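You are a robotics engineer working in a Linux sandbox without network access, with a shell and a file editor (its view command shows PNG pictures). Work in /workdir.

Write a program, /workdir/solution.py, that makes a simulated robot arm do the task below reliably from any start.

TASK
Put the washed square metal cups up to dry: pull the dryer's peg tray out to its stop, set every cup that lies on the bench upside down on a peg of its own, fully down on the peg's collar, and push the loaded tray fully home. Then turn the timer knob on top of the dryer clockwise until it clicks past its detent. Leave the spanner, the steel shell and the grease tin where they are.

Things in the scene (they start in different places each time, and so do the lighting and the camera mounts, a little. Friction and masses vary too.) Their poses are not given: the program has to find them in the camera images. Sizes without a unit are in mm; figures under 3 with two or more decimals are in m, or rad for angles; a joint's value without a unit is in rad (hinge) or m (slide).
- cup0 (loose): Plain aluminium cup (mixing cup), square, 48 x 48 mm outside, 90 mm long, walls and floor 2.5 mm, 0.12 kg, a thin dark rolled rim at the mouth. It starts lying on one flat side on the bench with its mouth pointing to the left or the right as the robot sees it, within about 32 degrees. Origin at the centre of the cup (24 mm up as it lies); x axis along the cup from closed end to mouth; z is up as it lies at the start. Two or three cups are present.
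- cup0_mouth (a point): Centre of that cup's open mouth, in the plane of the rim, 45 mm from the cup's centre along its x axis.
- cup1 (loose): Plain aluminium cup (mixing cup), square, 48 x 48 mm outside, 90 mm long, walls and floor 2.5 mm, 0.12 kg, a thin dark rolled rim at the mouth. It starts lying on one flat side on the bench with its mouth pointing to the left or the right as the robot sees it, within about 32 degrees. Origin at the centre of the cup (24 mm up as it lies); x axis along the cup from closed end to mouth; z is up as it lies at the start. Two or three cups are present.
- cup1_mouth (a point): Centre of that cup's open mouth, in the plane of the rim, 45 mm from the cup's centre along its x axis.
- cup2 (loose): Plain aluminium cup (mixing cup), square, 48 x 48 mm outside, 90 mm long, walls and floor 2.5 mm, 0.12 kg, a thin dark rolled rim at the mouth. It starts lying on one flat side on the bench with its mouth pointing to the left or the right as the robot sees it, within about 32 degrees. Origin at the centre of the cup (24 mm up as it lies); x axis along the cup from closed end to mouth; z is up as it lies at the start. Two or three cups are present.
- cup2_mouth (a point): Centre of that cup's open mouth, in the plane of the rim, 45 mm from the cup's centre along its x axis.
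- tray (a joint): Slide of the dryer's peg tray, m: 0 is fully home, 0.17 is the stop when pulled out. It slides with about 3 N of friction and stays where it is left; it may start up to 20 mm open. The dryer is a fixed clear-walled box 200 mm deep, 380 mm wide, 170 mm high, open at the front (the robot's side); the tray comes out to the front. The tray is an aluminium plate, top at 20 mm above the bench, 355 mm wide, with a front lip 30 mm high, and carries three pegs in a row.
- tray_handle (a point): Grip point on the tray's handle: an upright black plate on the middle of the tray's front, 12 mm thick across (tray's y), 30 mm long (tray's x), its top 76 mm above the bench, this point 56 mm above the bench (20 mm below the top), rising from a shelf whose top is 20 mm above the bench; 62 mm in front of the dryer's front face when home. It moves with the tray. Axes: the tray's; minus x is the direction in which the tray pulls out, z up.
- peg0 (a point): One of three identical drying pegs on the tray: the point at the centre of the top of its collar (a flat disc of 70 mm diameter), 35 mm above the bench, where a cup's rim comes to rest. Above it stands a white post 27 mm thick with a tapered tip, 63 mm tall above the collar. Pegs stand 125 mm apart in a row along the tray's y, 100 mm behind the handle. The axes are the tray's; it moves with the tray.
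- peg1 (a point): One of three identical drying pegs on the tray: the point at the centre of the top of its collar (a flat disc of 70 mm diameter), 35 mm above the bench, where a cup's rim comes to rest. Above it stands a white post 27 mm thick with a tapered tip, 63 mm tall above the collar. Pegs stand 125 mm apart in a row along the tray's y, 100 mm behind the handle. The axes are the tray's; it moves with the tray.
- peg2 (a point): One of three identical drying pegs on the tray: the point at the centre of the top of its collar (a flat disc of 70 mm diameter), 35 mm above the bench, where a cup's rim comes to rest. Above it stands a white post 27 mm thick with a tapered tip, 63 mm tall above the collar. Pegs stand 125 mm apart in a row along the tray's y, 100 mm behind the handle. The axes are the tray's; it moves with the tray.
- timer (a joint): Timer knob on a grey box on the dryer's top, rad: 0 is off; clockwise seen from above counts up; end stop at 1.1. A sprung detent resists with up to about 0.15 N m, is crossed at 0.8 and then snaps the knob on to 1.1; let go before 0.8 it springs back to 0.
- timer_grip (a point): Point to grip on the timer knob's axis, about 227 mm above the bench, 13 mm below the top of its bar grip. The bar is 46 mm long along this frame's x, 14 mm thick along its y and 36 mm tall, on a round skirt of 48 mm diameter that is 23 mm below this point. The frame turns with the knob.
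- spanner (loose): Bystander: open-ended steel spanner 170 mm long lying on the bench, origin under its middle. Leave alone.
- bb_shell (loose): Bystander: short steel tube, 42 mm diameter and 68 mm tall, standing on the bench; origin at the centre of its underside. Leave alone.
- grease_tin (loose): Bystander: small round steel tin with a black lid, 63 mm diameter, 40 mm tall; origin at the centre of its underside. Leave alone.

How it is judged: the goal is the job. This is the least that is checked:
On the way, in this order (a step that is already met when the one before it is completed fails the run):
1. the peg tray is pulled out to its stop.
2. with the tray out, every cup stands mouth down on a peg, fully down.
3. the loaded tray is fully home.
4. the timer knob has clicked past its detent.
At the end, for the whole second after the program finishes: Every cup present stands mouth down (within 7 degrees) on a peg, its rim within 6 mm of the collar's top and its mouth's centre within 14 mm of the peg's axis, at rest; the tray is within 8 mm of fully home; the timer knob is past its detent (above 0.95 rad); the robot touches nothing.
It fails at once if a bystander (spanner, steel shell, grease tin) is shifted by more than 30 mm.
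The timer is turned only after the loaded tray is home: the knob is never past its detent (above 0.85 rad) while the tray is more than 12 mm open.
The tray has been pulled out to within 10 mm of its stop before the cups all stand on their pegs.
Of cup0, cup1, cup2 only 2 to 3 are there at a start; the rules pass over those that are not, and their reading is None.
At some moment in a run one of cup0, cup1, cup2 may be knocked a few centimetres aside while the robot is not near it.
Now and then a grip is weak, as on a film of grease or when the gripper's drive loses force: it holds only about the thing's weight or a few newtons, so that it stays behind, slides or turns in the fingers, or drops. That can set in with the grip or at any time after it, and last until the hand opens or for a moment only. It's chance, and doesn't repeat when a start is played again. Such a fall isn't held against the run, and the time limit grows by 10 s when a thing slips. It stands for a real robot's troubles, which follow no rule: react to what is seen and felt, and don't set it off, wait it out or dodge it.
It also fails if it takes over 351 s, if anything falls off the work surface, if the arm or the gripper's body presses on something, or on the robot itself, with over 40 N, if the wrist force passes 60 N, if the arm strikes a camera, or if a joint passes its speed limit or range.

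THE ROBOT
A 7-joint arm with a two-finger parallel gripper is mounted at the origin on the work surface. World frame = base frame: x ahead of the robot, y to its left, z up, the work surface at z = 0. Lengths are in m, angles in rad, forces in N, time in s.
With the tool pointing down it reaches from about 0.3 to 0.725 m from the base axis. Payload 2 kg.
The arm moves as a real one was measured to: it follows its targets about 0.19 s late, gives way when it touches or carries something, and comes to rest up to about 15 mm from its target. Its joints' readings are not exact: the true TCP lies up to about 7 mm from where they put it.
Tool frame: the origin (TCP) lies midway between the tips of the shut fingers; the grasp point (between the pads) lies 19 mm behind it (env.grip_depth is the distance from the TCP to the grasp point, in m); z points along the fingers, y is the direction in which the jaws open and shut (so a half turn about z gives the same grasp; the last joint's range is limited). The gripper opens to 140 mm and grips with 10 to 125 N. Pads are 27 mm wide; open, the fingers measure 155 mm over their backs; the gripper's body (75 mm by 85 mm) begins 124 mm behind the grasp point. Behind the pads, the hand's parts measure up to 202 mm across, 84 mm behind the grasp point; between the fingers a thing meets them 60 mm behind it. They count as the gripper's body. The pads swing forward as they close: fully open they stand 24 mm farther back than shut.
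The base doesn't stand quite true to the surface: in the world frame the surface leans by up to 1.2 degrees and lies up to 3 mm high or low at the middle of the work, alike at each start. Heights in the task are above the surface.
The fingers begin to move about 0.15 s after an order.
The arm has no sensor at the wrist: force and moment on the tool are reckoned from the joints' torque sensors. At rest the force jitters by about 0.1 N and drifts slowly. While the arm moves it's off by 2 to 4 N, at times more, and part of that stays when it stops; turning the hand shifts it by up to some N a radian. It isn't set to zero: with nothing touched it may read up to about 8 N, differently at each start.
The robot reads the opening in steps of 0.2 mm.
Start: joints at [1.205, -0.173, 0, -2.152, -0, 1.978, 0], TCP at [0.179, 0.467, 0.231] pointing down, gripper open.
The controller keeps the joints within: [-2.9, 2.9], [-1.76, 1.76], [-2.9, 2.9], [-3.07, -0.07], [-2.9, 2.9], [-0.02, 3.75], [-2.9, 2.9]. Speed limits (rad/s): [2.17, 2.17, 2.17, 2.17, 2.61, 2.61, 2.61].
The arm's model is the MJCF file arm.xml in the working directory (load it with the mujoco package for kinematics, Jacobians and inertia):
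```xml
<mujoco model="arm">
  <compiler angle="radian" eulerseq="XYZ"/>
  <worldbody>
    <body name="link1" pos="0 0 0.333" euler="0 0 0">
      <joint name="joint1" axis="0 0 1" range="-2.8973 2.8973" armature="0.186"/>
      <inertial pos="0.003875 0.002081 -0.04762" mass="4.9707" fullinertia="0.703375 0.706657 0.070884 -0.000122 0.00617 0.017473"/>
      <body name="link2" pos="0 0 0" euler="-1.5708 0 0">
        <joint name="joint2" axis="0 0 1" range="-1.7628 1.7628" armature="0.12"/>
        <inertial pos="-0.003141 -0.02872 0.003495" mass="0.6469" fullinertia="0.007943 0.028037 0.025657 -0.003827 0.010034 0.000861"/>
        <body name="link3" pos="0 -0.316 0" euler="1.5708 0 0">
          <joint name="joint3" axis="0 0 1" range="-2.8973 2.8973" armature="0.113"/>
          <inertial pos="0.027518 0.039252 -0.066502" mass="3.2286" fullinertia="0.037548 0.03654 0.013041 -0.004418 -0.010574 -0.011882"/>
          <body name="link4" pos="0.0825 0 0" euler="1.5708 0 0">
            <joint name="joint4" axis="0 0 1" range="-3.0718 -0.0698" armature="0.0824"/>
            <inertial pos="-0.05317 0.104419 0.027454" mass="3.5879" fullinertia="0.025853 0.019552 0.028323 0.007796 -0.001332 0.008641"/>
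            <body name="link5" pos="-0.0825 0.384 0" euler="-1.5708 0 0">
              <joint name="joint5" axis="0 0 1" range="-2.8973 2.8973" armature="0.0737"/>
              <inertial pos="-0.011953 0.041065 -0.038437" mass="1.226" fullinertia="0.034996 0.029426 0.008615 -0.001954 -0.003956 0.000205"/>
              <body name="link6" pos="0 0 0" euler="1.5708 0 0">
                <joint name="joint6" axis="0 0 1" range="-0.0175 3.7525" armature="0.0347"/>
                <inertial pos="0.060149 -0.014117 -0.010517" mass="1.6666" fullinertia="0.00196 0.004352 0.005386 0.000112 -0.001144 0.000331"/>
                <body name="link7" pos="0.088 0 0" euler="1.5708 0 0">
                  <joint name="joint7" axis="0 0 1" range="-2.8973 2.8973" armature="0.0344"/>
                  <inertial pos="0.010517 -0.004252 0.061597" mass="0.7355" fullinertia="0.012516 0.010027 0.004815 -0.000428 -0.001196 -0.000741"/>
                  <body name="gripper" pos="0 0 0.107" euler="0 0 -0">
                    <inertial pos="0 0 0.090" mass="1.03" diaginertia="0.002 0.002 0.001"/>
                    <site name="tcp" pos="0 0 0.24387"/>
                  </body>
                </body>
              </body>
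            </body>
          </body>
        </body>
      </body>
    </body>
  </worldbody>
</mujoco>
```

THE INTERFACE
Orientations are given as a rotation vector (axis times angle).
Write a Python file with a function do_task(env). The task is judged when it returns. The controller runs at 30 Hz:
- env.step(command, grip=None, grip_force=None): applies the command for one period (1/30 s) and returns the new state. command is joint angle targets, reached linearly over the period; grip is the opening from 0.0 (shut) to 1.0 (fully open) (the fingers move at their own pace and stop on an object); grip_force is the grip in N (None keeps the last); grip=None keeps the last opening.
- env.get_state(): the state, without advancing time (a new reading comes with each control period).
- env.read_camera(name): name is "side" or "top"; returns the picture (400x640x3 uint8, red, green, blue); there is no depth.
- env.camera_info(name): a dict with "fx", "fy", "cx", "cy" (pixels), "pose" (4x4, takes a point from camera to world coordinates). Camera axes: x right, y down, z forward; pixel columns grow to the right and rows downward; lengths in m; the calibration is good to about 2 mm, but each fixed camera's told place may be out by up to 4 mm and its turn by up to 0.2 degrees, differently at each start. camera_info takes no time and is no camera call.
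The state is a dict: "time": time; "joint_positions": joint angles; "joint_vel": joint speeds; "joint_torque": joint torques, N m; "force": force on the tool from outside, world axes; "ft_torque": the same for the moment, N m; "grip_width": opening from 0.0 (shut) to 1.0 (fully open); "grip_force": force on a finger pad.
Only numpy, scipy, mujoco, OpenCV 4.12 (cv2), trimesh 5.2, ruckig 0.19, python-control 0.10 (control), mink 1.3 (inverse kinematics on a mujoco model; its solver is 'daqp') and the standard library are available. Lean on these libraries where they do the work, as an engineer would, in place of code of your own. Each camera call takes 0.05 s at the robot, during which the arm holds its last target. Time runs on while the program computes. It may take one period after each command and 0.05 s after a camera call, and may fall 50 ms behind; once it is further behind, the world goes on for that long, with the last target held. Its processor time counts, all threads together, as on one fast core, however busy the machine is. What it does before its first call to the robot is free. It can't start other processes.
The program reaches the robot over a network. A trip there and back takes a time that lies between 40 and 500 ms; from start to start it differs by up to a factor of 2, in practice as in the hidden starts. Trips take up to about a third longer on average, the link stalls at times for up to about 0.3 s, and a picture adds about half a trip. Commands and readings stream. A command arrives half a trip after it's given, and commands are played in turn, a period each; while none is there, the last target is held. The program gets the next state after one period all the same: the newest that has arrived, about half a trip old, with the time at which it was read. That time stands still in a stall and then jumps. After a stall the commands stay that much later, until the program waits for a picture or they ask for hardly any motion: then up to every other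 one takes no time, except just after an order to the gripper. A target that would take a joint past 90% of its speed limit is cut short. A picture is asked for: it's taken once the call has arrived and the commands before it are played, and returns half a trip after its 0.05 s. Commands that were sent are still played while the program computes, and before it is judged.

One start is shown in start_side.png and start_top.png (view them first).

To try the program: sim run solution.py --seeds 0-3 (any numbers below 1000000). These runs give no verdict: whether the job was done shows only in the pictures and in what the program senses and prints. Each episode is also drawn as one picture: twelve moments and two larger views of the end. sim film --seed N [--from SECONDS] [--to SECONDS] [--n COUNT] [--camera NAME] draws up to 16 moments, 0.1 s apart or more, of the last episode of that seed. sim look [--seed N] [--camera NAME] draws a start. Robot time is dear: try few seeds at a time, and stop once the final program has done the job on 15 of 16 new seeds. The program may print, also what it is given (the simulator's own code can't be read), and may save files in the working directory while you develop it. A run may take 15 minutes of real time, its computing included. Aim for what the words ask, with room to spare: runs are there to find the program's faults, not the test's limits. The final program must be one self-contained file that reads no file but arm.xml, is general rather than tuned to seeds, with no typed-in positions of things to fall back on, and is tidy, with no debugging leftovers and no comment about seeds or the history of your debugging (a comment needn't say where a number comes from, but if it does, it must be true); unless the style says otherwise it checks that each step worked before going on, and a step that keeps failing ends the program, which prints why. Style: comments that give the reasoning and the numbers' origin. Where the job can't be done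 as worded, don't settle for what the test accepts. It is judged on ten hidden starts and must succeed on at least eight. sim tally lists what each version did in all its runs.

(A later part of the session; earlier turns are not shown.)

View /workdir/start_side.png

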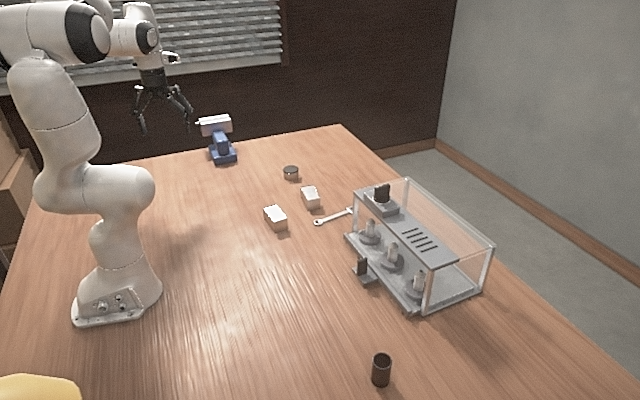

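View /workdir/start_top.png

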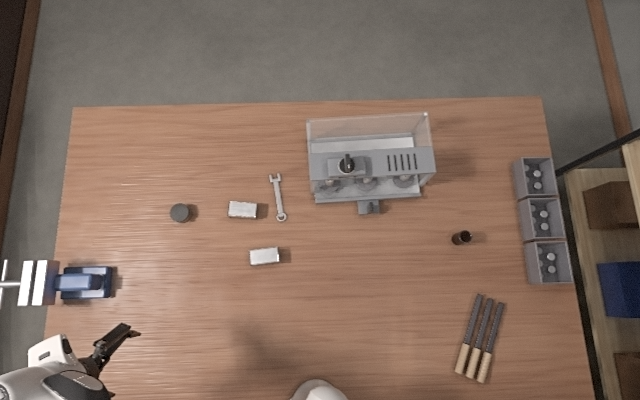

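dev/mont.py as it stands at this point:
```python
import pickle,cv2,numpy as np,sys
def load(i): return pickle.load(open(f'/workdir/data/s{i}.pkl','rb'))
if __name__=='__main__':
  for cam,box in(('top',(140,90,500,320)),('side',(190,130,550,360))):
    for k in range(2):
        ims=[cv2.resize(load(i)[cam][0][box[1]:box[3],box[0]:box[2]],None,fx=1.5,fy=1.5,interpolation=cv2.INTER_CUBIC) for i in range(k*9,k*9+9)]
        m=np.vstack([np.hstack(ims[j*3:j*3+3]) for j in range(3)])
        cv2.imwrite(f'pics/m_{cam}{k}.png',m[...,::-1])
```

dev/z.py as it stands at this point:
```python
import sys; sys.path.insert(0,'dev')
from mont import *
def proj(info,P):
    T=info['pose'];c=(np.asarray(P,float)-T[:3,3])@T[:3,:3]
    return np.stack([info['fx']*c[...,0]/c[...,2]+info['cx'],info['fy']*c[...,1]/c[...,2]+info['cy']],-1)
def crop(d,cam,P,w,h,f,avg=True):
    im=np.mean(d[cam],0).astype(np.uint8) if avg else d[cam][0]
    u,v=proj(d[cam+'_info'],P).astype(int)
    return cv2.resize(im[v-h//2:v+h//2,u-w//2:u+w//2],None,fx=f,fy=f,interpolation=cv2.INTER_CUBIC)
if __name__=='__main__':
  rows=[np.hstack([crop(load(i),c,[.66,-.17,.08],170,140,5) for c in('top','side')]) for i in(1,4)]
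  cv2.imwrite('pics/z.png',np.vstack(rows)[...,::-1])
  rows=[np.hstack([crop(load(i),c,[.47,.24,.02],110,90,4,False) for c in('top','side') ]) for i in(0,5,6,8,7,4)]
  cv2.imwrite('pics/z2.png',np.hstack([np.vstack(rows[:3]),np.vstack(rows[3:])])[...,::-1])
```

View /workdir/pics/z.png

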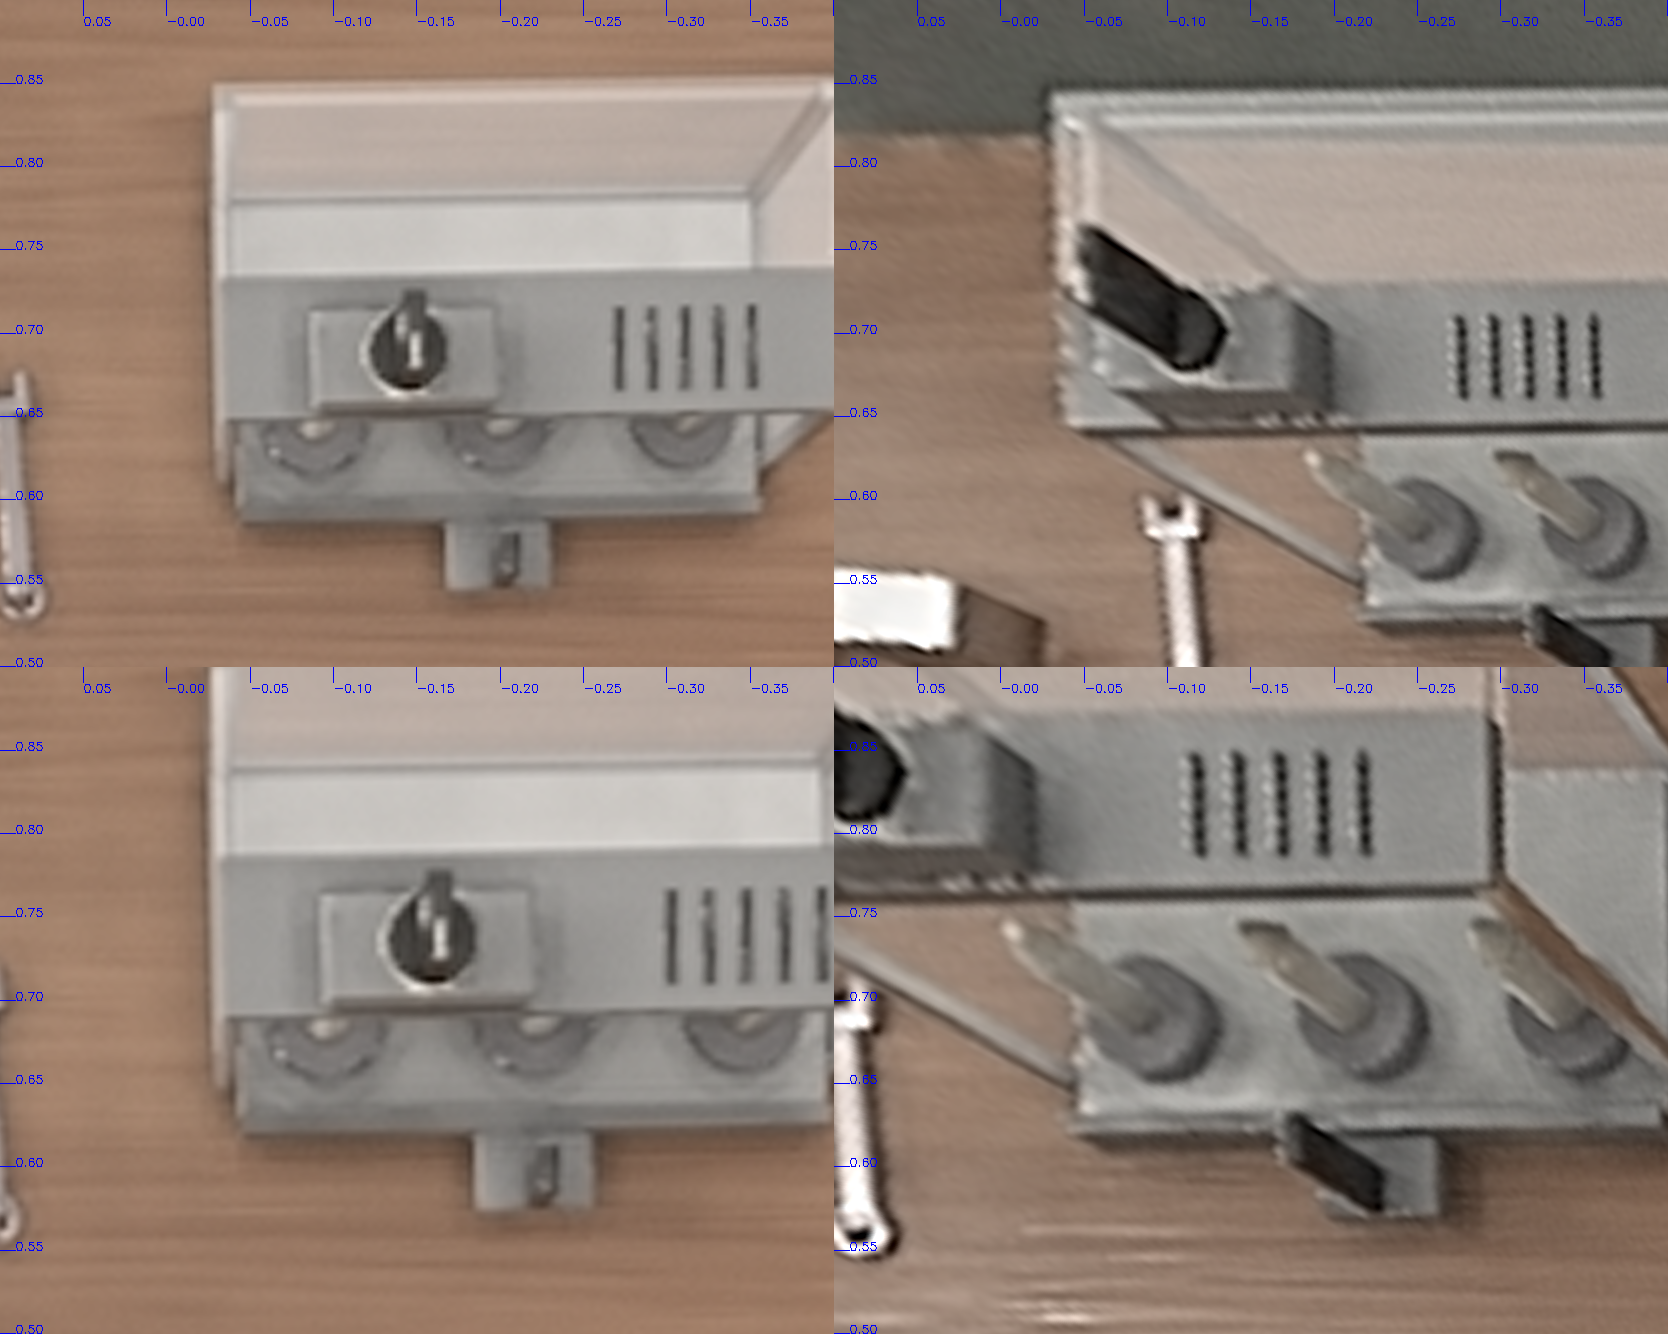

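```bash
cd /workdir; cat > dev/vis.py <<'E'
import cv2, numpy as np
from scipy.spatial.transform import Rotation
cv2.setNumThreads(1)
UP=np.array([0,0,1.])
def rot_z(a):
    c,s=np.cos(a),np.sin(a); R=np.zeros(np.shape(a)+(3,3)); R[...,0,0]=c;R[...,1,1]=c;R[...,0,1]=-s;R[...,1,0]=s;R[...,2,2]=1; return R
class View:
    def __init__(s,info,frames,shift=(0,0)):
        s.R,s.eye=info['pose'][:3,:3],info['pose'][:3,3]
        s.f=np.array([info['fx'],info['fy']]); s.c=np.array([info['cx'],info['cy']])+shift
        s.rgb=np.mean(frames,0,dtype=np.float32)
        soft=cv2.GaussianBlur(s.rgb,(0,0),.7)
        s.light=np.log(soft.mean(2)+15)
        s.warm=(soft[...,0]-soft[...,2])/(soft.sum(2)+15)
        s.slopes=np.dstack([cv2.Sobel(ch,cv2.CV_32F,dx,1-dx,scale=1/8) for ch in(s.light,3*s.warm) for dx in(1,0)])
    def project(s,P):
        c=(P-s.eye)@s.R; return c[...,:2]/c[...,2:]*s.f+s.c
    def sample(s,im,uv):
        uv=np.asarray(uv,np.float32); 
        return cv2.remap(im,uv,None,cv2.INTER_LINEAR,borderMode=cv2.BORDER_REPLICATE)
    def plan(s,im,z,xs,ys):
        return s.sample(im,s.project(np.stack(np.broadcast_arrays(xs[:,None],ys,z),-1)))
    def edges(s,P,T):
        uv=s.project(P); t=s.project(P+.002*T)-uv; t/=np.linalg.norm(t,axis=-1,keepdims=True)+1e-9
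        g=s.sample(s.slopes,uv)
        across=np.hypot(g[...,0]*t[...,1]-g[...,1]*t[...,0],g[...,2]*t[...,1]-g[...,3]*t[...,0])
        along=np.hypot(g[...,0]*t[...,0]+g[...,1]*t[...,1],g[...,2]*t[...,0]+g[...,3]*t[...,1])
        e=np.maximum(across-along,0)
        return e/(e+.08)
def line(a,b,step=.008):
    a,b=np.array(a,float),np.array(b,float); L=np.linalg.norm(b-a); n=max(2,round(L/step))
    return np.hstack([a+(np.arange(n)[:,None]+.5)/n*(b-a),np.tile((b-a)/L,(n,1))])
def circle(c,r,n=24):
    a=np.arange(n)*2*np.pi/n; u=np.c_[np.cos(a),np.sin(a),0*a]
    return np.hstack([c+r*u,np.cross(UP,u)])
def maximise(score,x0,spread,rounds=10,n=120):
    rng=np.random.default_rng(0); mean=np.array(x0,float); sd=np.array(spread,float); best=mean; 
    for _ in range(rounds):
        X=mean+sd*rng.standard_normal((n,len(mean))); X[0]=best; X[1]=mean
        v=score(X); o=np.argsort(-v)[:n//8]; best=X[o[0]]; mean=X[o].mean(0); sd=.75*X[o].std(0)+.2*sd
    return best,v[o[0]]
def place(E,R,p):
    return E[:,:3]@np.swapaxes(R,-1,-2)+p[...,None,:],E[:,3:]@np.swapaxes(R,-1,-2)
def show(v,Ps,centre,w=170,h=140,f=5):
    u0,v0=(v.project(np.array(centre))-[w/2,h/2]).astype(int)
    M=np.array([[f,0,-u0*f],[0,f,-v0*f]],float)
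    im=cv2.warpAffine(v.rgb.astype(np.uint8),M,(w*f,h*f),flags=cv2.INTER_CUBIC)
    for P in Ps:
        for q in (v.project(P).reshape(-1,2)-[u0,v0])*f: cv2.circle(im,tuple(np.round(q).astype(int)),1,(0,255,0),-1)
    return im
E
cat > dev/t1.py <<'E'
import sys,time; sys.path.insert(0,'dev')
from mont import load
from vis import *
H=.17
VY=-.05-.02*np.arange(5)
def coarse(top):
    res=.002; xs=np.arange(.45,.85,res); ys=np.arange(-.55,.35,res)
    im=top.plan(top.light,H,xs,ys)
    dark=cv2.morphologyEx(im,cv2.MORPH_BLACKHAT,np.ones((7,7),np.uint8))
    g=np.arange(-32,33)*res; X,Y=np.meshgrid(g,g,indexing='ij'); best=(-1,)
    for a in np.radians(np.arange(-30,31,3)):
        u=X*np.cos(a)+Y*np.sin(a); w=-X*np.sin(a)+Y*np.cos(a)
        t=(sum(np.exp(-.5*((w-k*.02)/.003)**2) for k in range(-2,3))*(abs(u)<.025)).astype(np.float32)
        _,m,_,(j,i)=cv2.minMaxLoc(cv2.matchTemplate(dark,t,cv2.TM_CCOEFF_NORMED))
        if m>best[0]: best=(m,np.array([xs[i+32],ys[j+32],0])-rot_z(a)@[.0425,-.09,0],a)
    return best
def dryer_model(g):
    return np.vstack([line((0,-.19,H),(0,.19,H)),line((g[0],-.19,H),(g[0],.19,H)),line((0,-.19,H),(.2,-.19,H)),line((0,.19,H),(.2,.19,H)),line((.2,-.19,H),(.2,.19,H))])
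vents=np.vstack([line((.02,y,H),(.065,y,H)) for y in VY])
ims=[]
for i in range(20):
    d=load(i); V=[View(d[c+'_info'],d[c][:2]) for c in('top','side')]
    t=time.process_time(); m,p,a=coarse(V[0]); E=dryer_model([.085]); out=[];row=[]
    for v in V:
        def sc(X):
            R=rot_z(X[:,2]); p=np.c_[X[:,:2],0*X[:,0]]
            P,T=place(E,R,p); Q,_=place(vents,R,p); side=R[:,None,:,1]*.01
            L=lambda Q:v.sample(v.light,v.project(Q))
            return v.edges(P,T).mean(1)+.5*(.5*(L(Q+side)+L(Q-side))-L(Q)).mean(1)
        x,s=maximise(sc,[p[0],p[1],a],[.005,.005,.02]); out.append(x)
        row.append(show(v,[place(np.vstack([E,vents]),rot_z(x[2]),np.r_[x[:2],0])[0]],[x[0]+.05,x[1],.12],f=4,w=190))
    print(i,round(m,2),out[0].round(4),((out[1]-out[0])*1000).round(1),round(time.process_time()-t,2))
    if i in(0,5,8): ims.append(np.hstack(row))
cv2.imwrite('pics/z.png',np.vstack(ims)[...,::-1])
E
python dev/t1.py
```

View /workdir/pics/z.png

```text
0 0.87 [ 0.6586 -0.1477  0.1076] [ -6.5 -17.2   2.8] 0.13
1 0.9 [ 0.6677 -0.2045 -0.1165] [-9.1 -9.1 -2.1] 0.12
2 0.87 [ 0.6612 -0.2035 -0.0994] [-4.5 -0.8 -1.1] 0.11
3 0.88 [ 0.6681 -0.1833 -0.1029] [-1.7 -5.7 -0.5] 0.11
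4 0.88 [ 0.651  -0.2218  0.0189] [-5.7 -5.3 -1.9] 0.12
5 0.75 [ 0.6671 -0.1573 -0.0514] [ 0.7 -3.4 -8. ] 0.12
6 0.89 [ 0.6601 -0.2058 -0.0297] [-0.1 -1.  -9.5] 0.12
7 0.95 [ 0.6623 -0.1477 -0.0658] [-3.3 -1.3 -0. ] 0.11
8 0.74 [ 0.6752 -0.2173  0.0668] [-15.7  -5.1 -17.8] 0.12
9 0.88 [ 0.6561 -0.1502  0.0607] [-3.8 -9.1 -1.5] 0.12
10 0.91 [ 0.6477 -0.1827 -0.1136] [ 5.2 -3.5  2.1] 0.12
11 0.89 [ 0.6547 -0.1391 -0.081 ] [-8.5 -1.5 -9.3] 0.11
12 0.91 [ 0.6704 -0.2148 -0.0929] [-0.9  0.3  3.7] 0.12
13 0.92 [ 0.6728 -0.1508 -0.0613] [-7.7 -5.8  0.8] 0.12
14 0.86 [ 0.6678 -0.2091  0.0914] [ -4.1 -10.2 -11.8] 0.11
15 0.84 [ 0.6601 -0.1999 -0.0324] [ 0.2 -2.3 -3.9] 0.12
16 0.83 [ 0.6654 -0.1492 -0.1052] [ -7.4  -7.5 -17.8] 0.16
17 0.92 [ 0.6633 -0.2171 -0.037 ] [ 0.6 -9.8  8.1] 0.12
18 0.9 [ 0.661  -0.1355 -0.1076] [-1.4 -7.   0.7] 0.12
19 0.85 [ 0.6583 -0.1603 -0.1022] [-2.9 -1.  -7.9] 0.17
```

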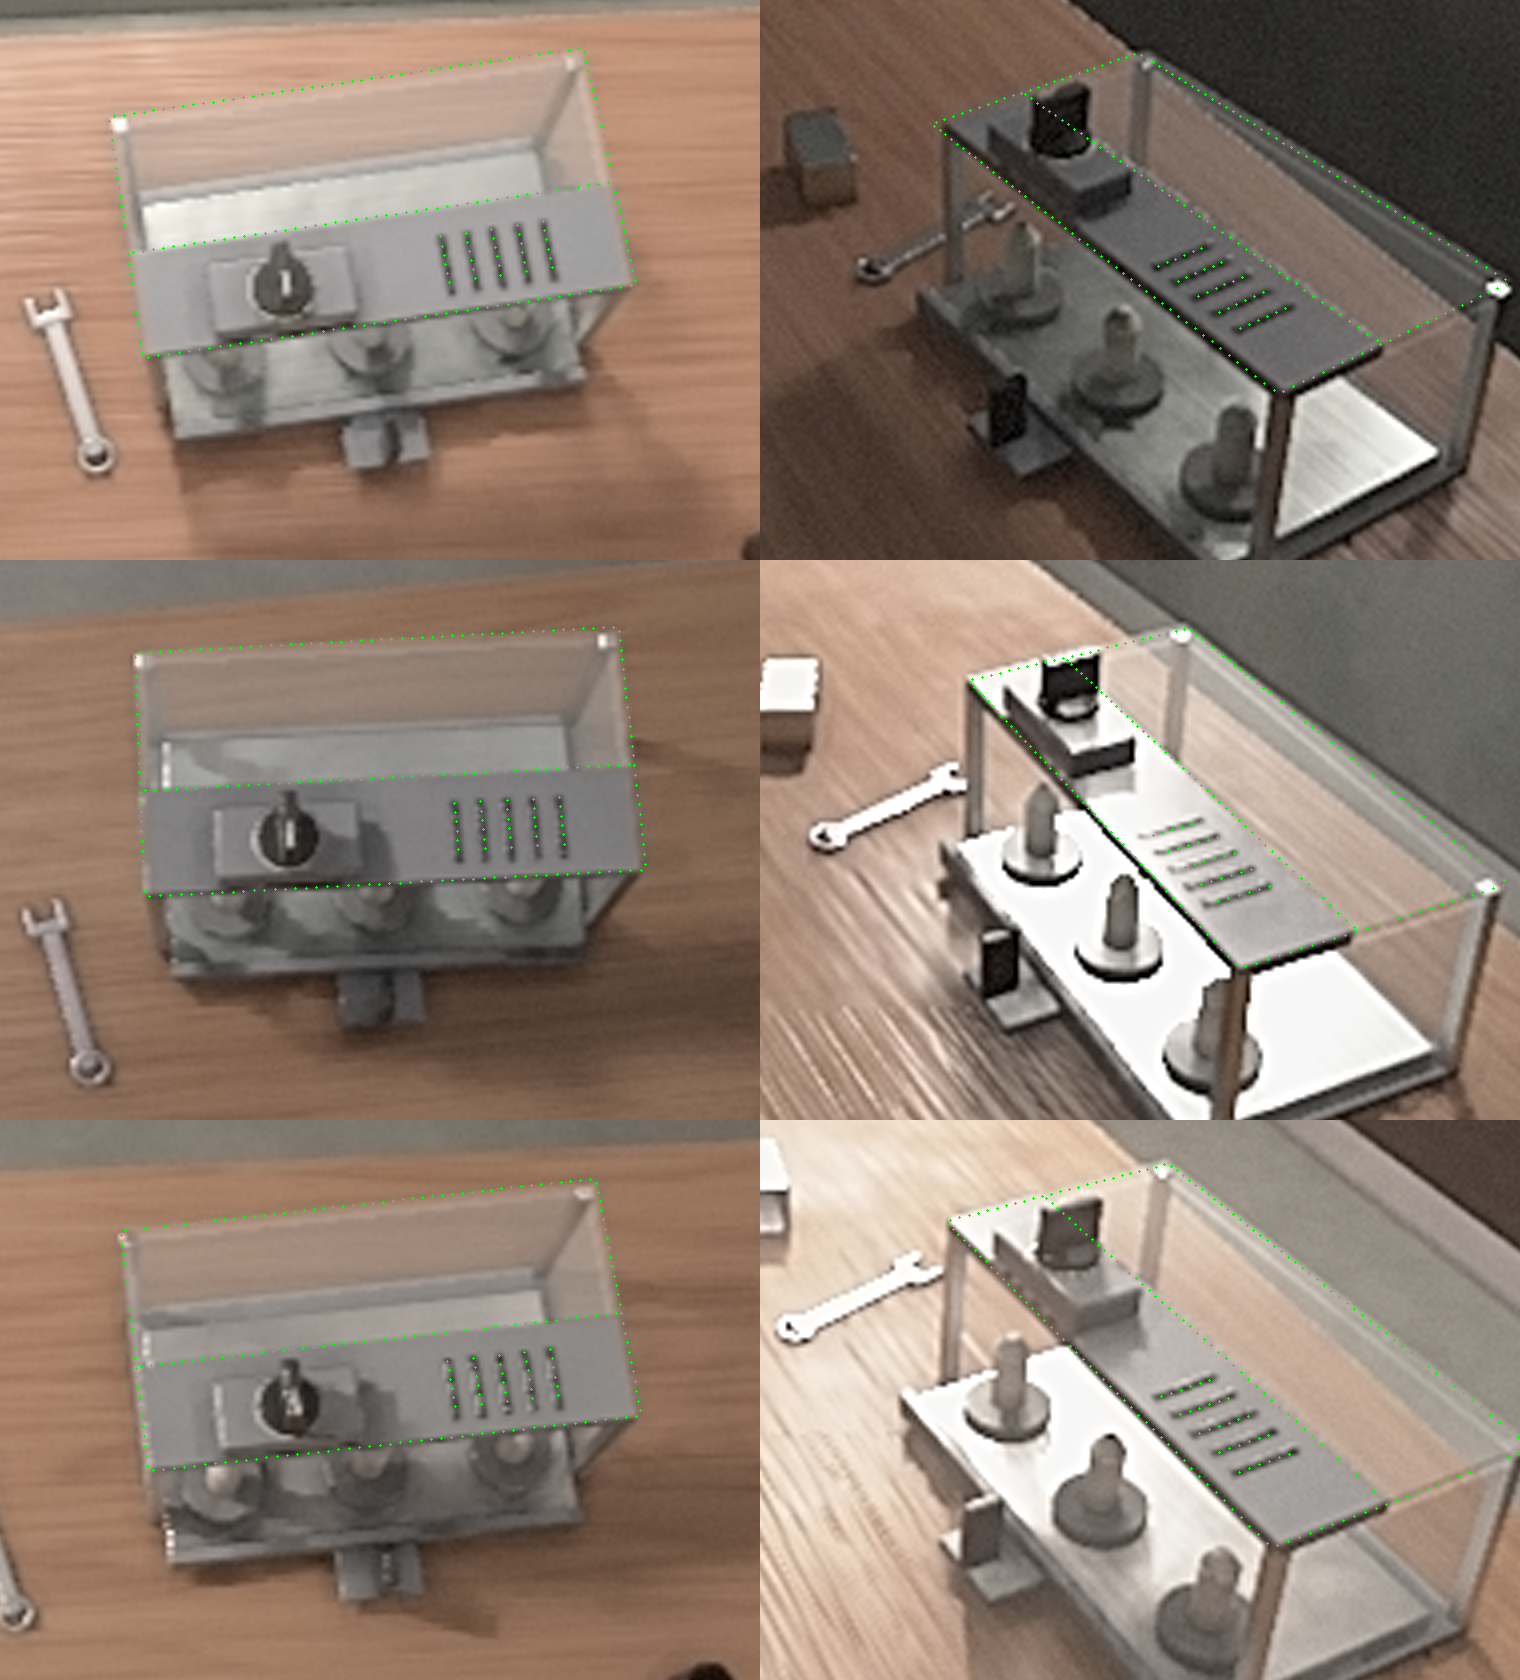

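```bash
cd /workdir; cat > dev/id.py <<'E'
import numpy as np, pickle, mujoco, mink, time
from scipy.spatial.transform import Rotation as Ro
m=mujoco.MjModel.from_xml_path('/workdir/arm.xml'); cfg=mink.Configuration(m)
task=mink.FrameTask('tcp','site',1,.3,lm_damping=.1); post=mink.PostureTask(m,1e-3)
def tool(z,y):
    z=np.array(z,float);z/=np.linalg.norm(z);y=np.array(y,float);return np.c_[np.cross(y,z),y,z]
def ik(p,R,q):
    cfg.update(q); task.set_target(mink.SE3.from_rotation_and_translation(mink.SO3.from_matrix(R),np.array(p)))
    for i in range(100):
        post.set_target(cfg.q); cfg.integrate_inplace(mink.solve_ik(cfg,[task,post],1,'daqp'),1)
        if np.linalg.norm(task.compute_error(cfg))<1e-4: break
    return cfg.q.copy()
q0=np.array([1.205,-.173,0,-2.152,0,1.978,0])
Q=[];q=q0
for p,z,y in[((.45,.25,.2),(0,0,-1),(1,0,0)),((.45,.25,.12),(0,1,-1),(1,0,0)),((.45,.25,.15),(0,0,-1),(1,0,0)),((.48,-.2,.15),(0,-1,-1),(1,0,0)),((.48,-.2,.11),(0,-1,-1),(1,0,0)),((.48,-.19,.11),(0,-1,-1),(1,0,0)),((.42,-.2,.12),(0,0,-1),(1,0,0))]:
    q=ik(p,tool(z,y),q);Q.append(q)
def do_task(env):
    log=[];pics=[];b=np.zeros(7);qc=q0
    def st(q,**k):
        s=env.step(q+b,**k);log.append((q.copy(),b.copy(),s));return s
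    for n,q in enumerate(Q):
        N=int(30*max(1,1.6*abs(q-qc).max()))
        for i in range(1,N+1):
            u=i/N;st(qc+(q-qc)*(10*u**3-15*u**4+6*u**5),grip=[1,.6,.6,.34,.34,0,.4][n])
        qc=q
        for i in range(30): s=st(q)
        for i in range(60):
            b+=.05*(q-s['joint_positions']); s=st(q)
        pics.append((s,{c:(env.camera_info(c),[env.read_camera(c)]) for c in('top','side')}))
    pickle.dump((log,pics),open('/workdir/data/id.pkl','wb'))
if __name__=='__main__': print(np.round(Q,2))
E
python dev/id.py && sim run dev/id.py --seeds 3
cat > dev/idp.py <<'E'
import sys; sys.path.insert(0,'dev')
from id import *; from vis import *
log,pics=pickle.load(open('data/id.pkl','rb'))
def fk(q): cfg.update(q); return cfg.data.site_xpos[0].copy()
np.set_printoptions(suppress=True,linewidth=200)
for i,(q,b,s) in enumerate(log):
    if i%10==0: print(i,round(s['time'],2),((fk(s['joint_positions'])-fk(q))*1e3).round(1),((s['joint_positions']-q)*1e3).round(1),(b*1e3).round(0),s['force'].round(1),round(s['grip_width'],2))
ims=[np.vstack([show(View(*p[c]),[fk(s['joint_positions'])[None]],fk(s['joint_positions'])+[0,0,.05],w=140,h=140,f=3) for c in('top','side')]) for s,p in pics]
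cv2.imwrite('pics/z.png',np.hstack([ims[i] for i in(0,1,3,5)])[...,::-1])
E
python dev/idp.py; python -c "import matplotlib"
```

View /workdir/pics/z.png

```text
[[ 0.99 -0.12 -0.47 -2.16 -0.06  2.05 -1.02]
 [ 1.49 -0.14 -1.37 -2.49  0.95  2.31 -2.17]
 [ 1.63 -0.12 -1.1  -2.23 -0.14  2.17 -0.96]
 [ 1.55 -0.09 -1.51 -2.36 -1.01  2.01 -0.9 ]
 [ 1.94 -0.24 -1.88 -2.36 -1.16  1.96 -0.77]
 [ 1.96 -0.24 -1.88 -2.35 -1.15  1.94 -0.76]
 [ 0.82 -0.46 -1.22 -2.41 -0.53  2.17 -1.62]]
seed 3: ran (36.33 s)
  peaks (forces smoothed over 0.04 s; joint_speed as a share of its limit): {'wrist_N': 1.73, 'joint_speed': 0.54}
seed 3 drawn, picture: /workdir/pics/film_21_3.png
1 run
0 0.0 [-0.   0.1  0.2] [ 0.  -0.7  0.  -0.3  0.1  0.2  0.1] [0. 0. 0. 0. 0. 0. 0.] [1.9 0.9 1.9] 1.0
10 0.3 [-27.    9.8   2.3] [17.9 -5.1 38.6  0.4  5.  -5.9 84.2] [0. 0. 0. 0. 0. 0. 0.] [1.4 1.  1.9] 1.0
20 0.64 [-96.7  48.5   9.4] [ 66.9 -18.9 141.5   2.5  23.3 -28.2 317.2] [0. 0. 0. 0. 0. 0. 0.] [-1.4  2.4  0.7] 1.0
30 0.97 [-102.7   84.7   13.1] [ 77.7 -22.3 174.4   5.4  31.5 -43.6 398.8] [0. 0. 0. 0. 0. 0. 0.] [-0.3  1.6  0.6] 1.0
40 1.31 [-46.3  56.3   7.8] [ 36.2 -10.2  96.1   7.1  24.7 -32.9 232.2] [0. 0. 0. 0. 0. 0. 0.] [2.4 0.9 0.3] 1.0
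50 1.64 [-8.3  4.7  2.5] [ -3.1  -2.9  11.    6.   16.5 -22.3  41. ] [0. 0. 0. 0. 0. 0. 0.] [ 0.5  1.4 -0.4] 1.0
60 1.98 [-5.3 -0.1  1.5] [ -5.2  -1.7   2.5   5.1  15.5 -20.2  12.4] [0. 0. 0. 0. 0. 0. 0.] [ 1.1 -0.   0.3] 1.0
70 2.31 [-5.2 -0.1  1.3] [ -5.2  -1.1   2.4   5.2  15.5 -19.8  11.2] [0. 0. 0. 0. 0. 0. 0.] [ 0.5  0.3 -0.4] 1.0
80 2.64 [-5.2 -0.2  1.2] [ -5.3  -1.    2.4   5.1  15.5 -19.8  11.1] [ 1.  0. -0. -1. -2.  3. -2.] [ 0.5  0.2 -0.3] 1.0
90 2.98 [-4.  -0.2  1.3] [ -5.2  -0.8   2.4   5.1  13.  -16.7   8.8] [  3.   1.  -2.  -3. -10.  13.  -7.] [ 0.8  0.4 -0.7] 1.0
100 3.3 [-1.3 -0.7  0.6] [-5.1  0.4  2.4  3.1  6.3 -8.1  3.2] [  6.   1.  -3.  -5. -15.  19. -10.] [-0.1 -0.3  0.2] 1.0
110 3.62 [-0.1 -0.4  0.1] [-3.6  0.6  2.4  1.1  1.6 -1.9  0.1] [  8.   0.  -4.  -7. -17.  21. -11.] [-1.  -0.2 -0.1] 1.0
120 3.97 [ 0.2  0.  -0.1] [-2.1  0.7  2.4  0.1 -0.5  0.6 -0.7] [ 10.   0.  -5.  -7. -17.  22. -11.] [-1.1  1.2  0.1] 1.0
130 4.31 [ 0.2  0.2 -0.2] [-1.7  0.7  2.4  0.  -0.7  0.9 -0.6] [ 11.  -0.  -6.  -7. -17.  21. -10.] [-1.1  0.6  0.5] 1.0
140 5.12 [0.3 0.2 0.1] [-2.5  0.7  3.8  0.5 -2.1  0.5  1. ] [ 11.  -0.  -7.  -7. -16.  21. -10.] [-1.3  0.7  0.6] 1.0
150 5.43 [ 9.3 -4.  11.9] [-46.9   2.2  83.5  29.1 -91.1 -22.  101.4] [ 11.  -0.  -7.  -7. -16.  21. -10.] [-0.6  0.7  0.5] 0.78
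160 5.79 [ 18.2 -16.3  24.1] [-132.2    6.7  236.6   85.2 -279.9  -65.3  298.4] [ 11.  -0.  -7.  -7. -16.  21. -10.] [3.6 0.7 1.9] 0.6
170 6.12 [ -0.8 -11.9  17.7] [-175.9   12.4  301.4  112.2 -351.3  -86.2  379.1] [ 11.  -0.  -7.  -7. -16.  21. -10.] [0.7 0.9 2.1] 0.6
180 6.44 [-13.6   1.8  11.2] [-146.7   16.6  237.8   89.7 -285.   -70.2  299.1] [ 11.  -0.  -7.  -7. -16.  21. -10.] [0.3 2.  2.8] 0.6
190 6.78 [-7.4 -5.  -1.9] [ -57.1   17.7   76.4   27.  -112.9  -24.9   97.6] [ 11.  -0.  -7.  -7. -16.  21. -10.] [-0.2  0.3  1.2] 0.6
200 7.12 [-4.3 -9.4 -7.7] [-13.6  13.4   9.1   0.6 -42.7  -3.6  16.8] [ 11.  -0.  -7.  -7. -16.  21. -10.] [ 0.4 -1.3  2.5] 0.6
210 7.45 [-4.1 -7.9 -7.5] [ -8.4  12.8   7.2   0.5 -39.6  -0.9  15.5] [ 11.  -0.  -7.  -7. -16.  21. -10.] [ 0.2 -1.   1.6] 0.6
220 7.78 [-4.1 -8.  -7.5] [ -8.4  12.8   7.    0.4 -39.6  -0.9  15.5] [ 11.  -0.  -7.  -7. -16.  21. -10.] [ 0.8 -1.   1.6] 0.6
230 8.12 [-4.  -7.9 -7.5] [ -8.3  12.8   7.    0.4 -39.   -0.9  15.4] [ 15.  -6. -10.  -7.  -0.  21. -16.] [ 0.4 -1.4  1.8] 0.6
240 8.45 [-2.4 -4.8 -4.8] [ -5.2   9.8   4.6   0.4 -22.1  -0.9   9. ] [ 18. -12. -13.  -7.  16.  22. -23.] [-0.4 -1.5 -0.1] 0.6
250 8.78 [-0.7 -1.7 -1.7] [-1.7  4.2  1.4  0.4 -7.  -0.6  3.1] [ 20. -15. -15.  -7.  23.  22. -26.] [ 0.1 -0.1 -0.1] 0.6
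260 9.12 [ 0.2 -0.1  0.2] [-0.  -0.1 -0.4  0.4 -0.2 -0.4  0.3] [ 20. -16. -15.  -8.  25.  22. -27.] [ 0.8 -0.3 -0.2] 0.6
270 9.46 [0.4 0.4 0.7] [ 0.5 -1.6 -0.7  0.4  1.2 -0.1 -0.2] [ 20. -16. -15.  -8.  24.  22. -27.] [-0.7 -0.7 -0.2] 0.6
280 9.79 [0.4 0.4 0.7] [ 0.6 -1.6 -0.7  0.3  1.2  0.  -0.3] [ 20. -15. -14.  -8.  24.  22. -26.] [-0.3 -0.6  0.1] 0.6
290 10.58 [ 2.6 -1.4  0.5] [ -2.4  -1.9  -6.7  -5.8  25.2   3.3 -27.3] [ 20. -15. -14.  -8.  24.  22. -26.] [ 0.1 -0.5  0.6] 0.6
300 10.92 [16.4 -7.4  0.8] [ -16.9   -3.9  -50.8  -47.3  198.4   25.4 -222.8] [ 20. -15. -14.  -8.  24.  22. -26.] [ 1.  -1.4  1.7] 0.6
310 11.24 [14.7 -0.2 -4.1] [ -29.9  -13.7  -95.7  -98.1  361.8   66.  -419.4] [ 20. -15. -14.  -8.  24.  22. -26.] [ 1.1 -1.2 -0.4] 0.6
320 11.57 [ -8.7  16.  -14.1] [ -32.3  -18.6 -107.  -113.5  416.    88.8 -478.7] [ 20. -15. -14.  -8.  24.  22. -26.] [ 1.5 -0.   0.5] 0.6
330 11.93 [-22.2  19.4 -18.6] [ -10.7  -20.7  -66.5  -78.4  262.4   75.6 -302.1] [ 20. -15. -14.  -8.  24.  22. -26.] [ 0.5  1.9 -0.3] 0.6
340 12.25 [-10.5  17.7  -7.9] [   9.6  -21.1  -24.8  -38.6   93.7   55.  -109.5] [ 20. -15. -14.  -8.  24.  22. -26.] [ 0.8  0.  -1.1] 0.6
350 12.58 [-4.7 15.5 -3.5] [ 13.3 -21.1 -15.  -27.   45.3  47.9 -54.4] [ 20. -15. -14.  -8.  24.  22. -26.] [ 0.2  2.6 -1.7] 0.6
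360 12.92 [-4.5 15.2 -3.5] [ 13.3 -21.1 -15.  -26.9  43.6  47.5 -52.3] [ 20. -15. -14.  -8.  24.  22. -26.] [-0.5  1.9 -1.4] 0.6
370 13.24 [-4.5 15.2 -3.5] [ 13.3 -21.1 -15.  -27.   43.6  47.5 -52.3] [ 19. -14. -13.  -7.  21.  20. -24.] [-0.7  1.8 -1.6] 0.6
380 13.59 [-4.5 13.5 -3.3] [ 13.3 -21.1 -15.  -25.2  37.9  42.4 -46.3] [13. -3. -6.  7. -0. -3.  2.] [ 1.   1.3 -2.7] 0.6
390 13.91 [-3.5  7.9 -1.2] [ 13.3 -19.7 -13.7 -15.1  16.9  21.4 -22.4] [  6.   7.   1.  17. -14. -20.  20.] [-0.   2.2 -0.7] 0.6
400 14.25 [-2.   3.8  0.2] [ 13.3 -10.5 -10.4  -4.3   2.5   4.9  -2.4] [ -1.  15.   7.  22. -19. -26.  26.] [ 0.5  2.5 -0.7] 0.6
410 14.58 [-0.7  1.4  0.3] [10.  -1.4 -6.6  1.1 -1.8 -1.4  4.5] [ -7.  18.  12.  23. -19. -27.  25.] [-1.5  2.2 -0.3] 0.6
420 14.92 [ 0.2 -0.2  0.1] [ 3.8  2.8 -2.3  2.3 -1.9 -2.3  4.7] [-11.  18.  14.  22. -18. -26.  23.] [-1.1  1.7 -0.6] 0.6
430 15.91 [ 0.7 -0.9  0.2] [-1.   3.2  1.1  2.3 -1.8 -2.3  4.6] [-12.  17.  15.  21. -17. -25.  21.] [0.5 1.3 0.1] 0.6
440 16.26 [-12.6  51.4  10.4] [ 7.  -0.8 48.5 16.7 98.2 15.6 -3.1] [-12.  17.  15.  21. -17. -25.  21.] [-0.5  2.7  1.4] 0.43
450 16.57 [-20.6 174.5  19.1] [ 18.7  -3.9 169.1  63.1 325.   44.5 -20.1] [-12.  17.  15.  21. -17. -25.  21.] [0.8 4.7 0.4] 0.34
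460 16.91 [ 10.3 162.7  -4.8] [ 10.7  -3.5 168.6  70.7 331.3  42.4 -28.1] [-12.  17.  15.  21. -17. -25.  21.] [0.2 2.5 0.5] 0.34
470 17.25 [10.9 38.8  0.4] [-16.8  -7.1  58.4  37.1 100.7   5.9 -14.2] [-12.  17.  15.  21. -17. -25.  21.] [ 2.   0.4 -1.7] 0.34
480 17.58 [ 6.4 -3.6  9.4] [-22.   -5.8  17.5  23.5   3.8 -12.5  -2.6] [-12.  17.  15.  21. -17. -25.  21.] [ 2.3  1.9 -1.4] 0.34
490 17.9 [ 6.6 -5.3 11.2] [-22.    2.3  17.5  23.5   2.3 -12.5  -2.2] [-12.  17.  15.  21. -17. -25.  21.] [ 2.1  1.9 -1.6] 0.34
500 18.26 [ 6.6 -5.5 11.4] [-22.    3.6  17.4  23.4   2.3 -12.4  -2.2] [-12.  17.  15.  21. -17. -25.  21.] [ 2.2  1.1 -1.1] 0.34
510 18.58 [ 6.5 -5.5 11.3] [-22.    3.6  17.4  23.3   2.3 -12.4  -2.3] [ -2.  15.   7.  10. -18. -20.  22.] [ 2.5  1.  -1.4] 0.34
520 18.92 [ 3.  -3.6  7.7] [-18.3   3.6  17.4  14.1   2.3 -12.4  -1.5] [  8.  13.  -1.   0. -19. -13.  23.] [ 2.2 -0.3  0.5] 0.34
530 19.25 [-0.6 -1.2  3.9] [-10.2   3.7  14.1   4.6   2.2 -12.4   0.4] [ 16.  11. -10.  -4. -20.  -7.  23.] [ 1.1 -1.1  1.5] 0.34
540 19.59 [-2.3 -1.1  2.2] [ -2.1   3.6   6.4   0.9   1.6 -12.4   0.6] [ 19.  10. -15.  -6. -21.  -1.  23.] [ 2.1 -1.6  0.3] 0.34
550 19.93 [-2.6 -1.5  2. ] [  1.8   3.7   1.7   0.5   1.2 -12.5   0.6] [ 19.   8. -17.  -6. -22.   5.  22.] [3.  0.1 1.3] 0.34
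560 20.25 [-1.9 -1.3  1.6] [ 2.6  3.6 -0.1  0.6  0.9 -9.2  0.6] [ 18.   6. -18.  -6. -23.  11.  22.] [ 0.8 -1.   0.6] 0.34
570 21.04 [-1.6 -0.6  4.5] [-60.   27.7  59.6   0.4  24.2   5.3 -20.2] [ 18.   6. -18.  -6. -23.  12.  22.] [ 0.5 -0.  -0.2] 0.34
580 21.38 [ 0.6 -3.2 24.6] [-208.7  100.5  200.8   -1.4   79.4   35.5  -70.2] [ 18.   6. -18.  -6. -23.  12.  22.] [ 1.2 -1.2 -0.2] 0.34
590 21.73 [ 5.1 -2.  16.1] [-98.   66.9  87.2  -9.2  36.5  45.5 -33.2] [ 18.   6. -18.  -6. -23.  12.  22.] [2.3 0.2 2.2] 0.34
600 22.06 [ 2.1  2.  -2.9] [ -5.3  13.7  -2.2 -10.7   0.3  32.3  -0.3] [ 18.   6. -18.  -6. -23.  12.  22.] [ 1.9 -0.2  0.1] 0.34
610 22.38 [ 1.9  2.3 -3.8] [ -2.5  11.   -5.  -10.8  -1.   31.9   0.5] [ 18.   6. -18.  -6. -23.  12.  22.] [ 1.3 -0.7  0.7] 0.34
620 22.72 [ 2.   2.3 -3.8] [ -2.4  11.   -4.9 -10.7  -1.1  31.8   0.5] [ 18.   6. -18.  -6. -23.  12.  22.] [ 1.3 -0.6  0.7] 0.34
630 23.04 [ 1.8  2.2 -3.8] [ -2.3  11.   -4.9 -10.8  -1.1  31.2   0.5] [ 19.   1. -15.  -1. -22.  -3.  22.] [ 2.1 -0.9  0.7] 0.34
640 23.38 [-0.3  0.6 -2.6] [ -0.6  11.   -4.9 -10.8  -1.   20.9   1.6] [ 20.  -5. -13.   4. -22. -16.  21.] [ 3.2 -0.5 -0.9] 0.34
650 23.72 [-1.9 -0.7 -1.4] [ 1.5 10.  -5.  -9.7 -1.  10.8  2.7] [ 19. -10. -10.   9. -21. -24.  20.] [ 2.5  1.7 -1.5] 0.34
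660 24.03 [-1.4 -1.1 -0.5] [ 2.9  5.8 -5.  -5.1 -1.1  4.1  2.7] [ 18. -14.  -8.  13. -21. -28.  19.] [ 1.3  1.  -0.7] 0.34
670 24.38 [-0.4 -0.9 -0.3] [ 3.5  1.2 -5.  -0.8 -1.   0.8  2.7] [ 17. -16.  -5.  14. -20. -29.  18.] [ 0.   2.  -0.7] 0.34
680 24.71 [ 0.  -0.6 -0.4] [ 3.6 -1.2 -4.9  0.8 -1.1  0.   2.7] [ 15. -16.  -3.  14. -20. -29.  16.] [ 0.2  0.7 -0.9] 0.34
690 25.5 [ 0.1 -2.2 -0.5] [ 0.4 -0.5 -5.7  0.5 -2.5  2.8  0.7] [ 15. -16.  -3.  14. -19. -29.  16.] [-0.1  1.  -1.3] 0.32
700 25.85 [ 0.4 -6.5 -0.4] [-7.4  2.1 -8.1 -1.1 -7.7 10.3 -6. ] [ 15. -16.  -3.  14. -19. -29.  16.] [ 1.6 -1.4 -0.7] 0.0
710 26.18 [ 1.4 -4.2  0. ] [ -0.8   0.1  -7.7  -0.3 -10.    5.7  -3.9] [ 15. -16.  -3.  14. -19. -29.  16.] [ 1.4 -0.6 -1.5] 0.0
720 26.52 [ 1.8 -1.8  0.1] [  4.7  -2.1  -6.8   0.6 -10.    1.2  -0.2] [ 15. -16.  -3.  14. -19. -29.  16.] [ 1.  -0.7 -1.2] 0.0
730 26.84 [ 1.9 -1.8  0.1] [  4.7  -2.8  -6.8   1.  -10.1   0.7  -0.1] [ 15. -16.  -3.  14. -19. -29.  16.] [ 1.  -1.2 -1.1] 0.0
740 27.18 [ 1.8 -1.8  0. ] [  4.7  -2.9  -6.8   1.  -10.    0.7  -0.1] [ 15. -16.  -3.  14. -19. -29.  16.] [ 1.3 -1.3 -1.2] 0.0
750 27.5 [ 1.8 -1.8  0. ] [  4.7  -2.9  -6.9   1.  -10.1   0.7  -0.1] [ 13. -15.   0.  14. -15. -29.  16.] [ 1.1 -1.2 -1.3] 0.0
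760 27.84 [ 1.9 -1.4  0.2] [  4.7  -2.9  -5.8   1.  -10.    0.    1.1] [ 10. -13.   4.  13. -10. -29.  16.] [ 0.7 -2.8 -1.5] 0.0
770 28.18 [ 2.1 -0.8  0.5] [  4.7  -2.9  -3.9   1.  -10.   -1.1   2.6] [  8. -12.   6.  13.  -5. -29.  15.] [ 0.7 -2.8 -1.2] 0.0
780 28.52 [ 2.2 -0.5  0.7] [  4.7  -2.9  -3.    1.  -10.   -1.7   3.3] [  6. -10.   8.  12.   0. -29.  14.] [ 1.1 -2.6 -1.3] 0.0
790 28.84 [ 2.2 -0.5  0.7] [  4.7  -2.9  -2.9   1.  -10.1  -1.8   3.5] [  3.  -9.   9.  12.   5. -28.  12.] [ 1.4 -2.3 -1.5] 0.0
800 29.18 [ 2.1 -0.5  0.7] [  4.7  -2.9  -2.9   1.  -10.   -1.8   3.4] [  1.  -7.  11.  11.  10. -27.  10.] [ 1.4 -2.2 -1.6] 0.0
810 30.01 [7.7 1.3 5.3] [ 45.1   4.8 -26.1   2.9 -27.8  -9.8  33.9] [  1.  -7.  11.  11.  11. -27.  10.] [ 2.9 -1.4 -0.1] 0.04
820 30.33 [30.8  2.8 23.6] [ 238.6   44.2 -133.2   14.3 -122.8  -55.3  195.3] [  1.  -7.  11.  11.  11. -27.  10.] [ 3.2  0.5 -1.7] 0.4
830 30.65 [25.  -7.7 14.3] [ 414.3   81.4 -232.4   31.9 -206.6 -113.9  324.2] [  1.  -7.  11.  11.  11. -27.  10.] [2.9 0.  0.1] 0.4
840 31.0 [ -2.3  -2.6 -17.8] [ 364.9   76.  -210.5   39.1 -180.2 -107.4  282.5] [  1.  -7.  11.  11.  11. -27.  10.] [ 3.1  0.9 -1.4] 0.4
850 31.34 [ -6.6  -0.5 -12.7] [ 170.8   31.9 -100.3   37.3  -84.8  -75.5  139.2] [  1.  -7.  11.  11.  11. -27.  10.] [-0.3  1.3 -0.7] 0.4
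860 31.66 [-4.5 -4.8  4. ] [ 30.8  -3.9 -16.1  27.8 -17.3 -51.9  40.5] [  1.  -7.  11.  11.  11. -27.  10.] [ 0.5 -0.7 -1.5] 0.4
870 31.99 [-4.  -1.2  4.9] [ 18.4  -8.3  -3.   21.3 -10.  -47.   33.2] [  1.  -7.  11.  11.  11. -27.  10.] [ 2.4  0.4 -1. ] 0.4
880 32.33 [-3.9 -0.8  4.9] [ 18.5  -8.3  -2.6  20.8  -9.9 -46.7  33.3] [  1.  -7.  11.  11.  11. -27.  10.] [ 1.8  0.4 -1.2] 0.4
890 32.67 [-3.9 -0.8  4.9] [ 18.5  -8.3  -2.5  20.7  -9.9 -46.6  33.2] [ -4.  -5.  12.   6.  13. -15.   2.] [ 1.7  0.2 -1. ] 0.4
900 33.01 [-2.   0.2  3.9] [ 16.   -8.2  -2.6  15.9  -7.9 -34.4  26.7] [-13.  -1.  13.  -4.  18.   7. -14.] [0.9 0.9 1.4] 0.4
910 33.33 [-0.8  0.7  1.7] [  7.5  -8.3  -2.6   5.9  -4.6 -14.8  12.3] [-19.   3.  14.  -9.  21.  20. -24.] [1.2 0.4 1.1] 0.4
920 33.67 [-0.2  1.   0.3] [ 2.  -8.2 -2.1 -0.4 -2.6 -3.   2.8] [-22.   7.  15. -11.  23.  24. -28.] [-0.2  0.1 -0.1] 0.4
930 34.01 [0.2 1.4 0.1] [-0.3 -8.2 -0.7 -2.4 -1.7  0.6 -0.3] [-22.  11.  16. -10.  24.  24. -29.] [-0.1  0.5  0. ] 0.4
940 34.33 [0.2 1.4 0.1] [-0.6 -7.5 -0.1 -2.5 -1.4  0.7 -0.6] [-22.  16.  16.  -9.  25.  24. -28.] [0.9 0.8 0.4] 0.4
```

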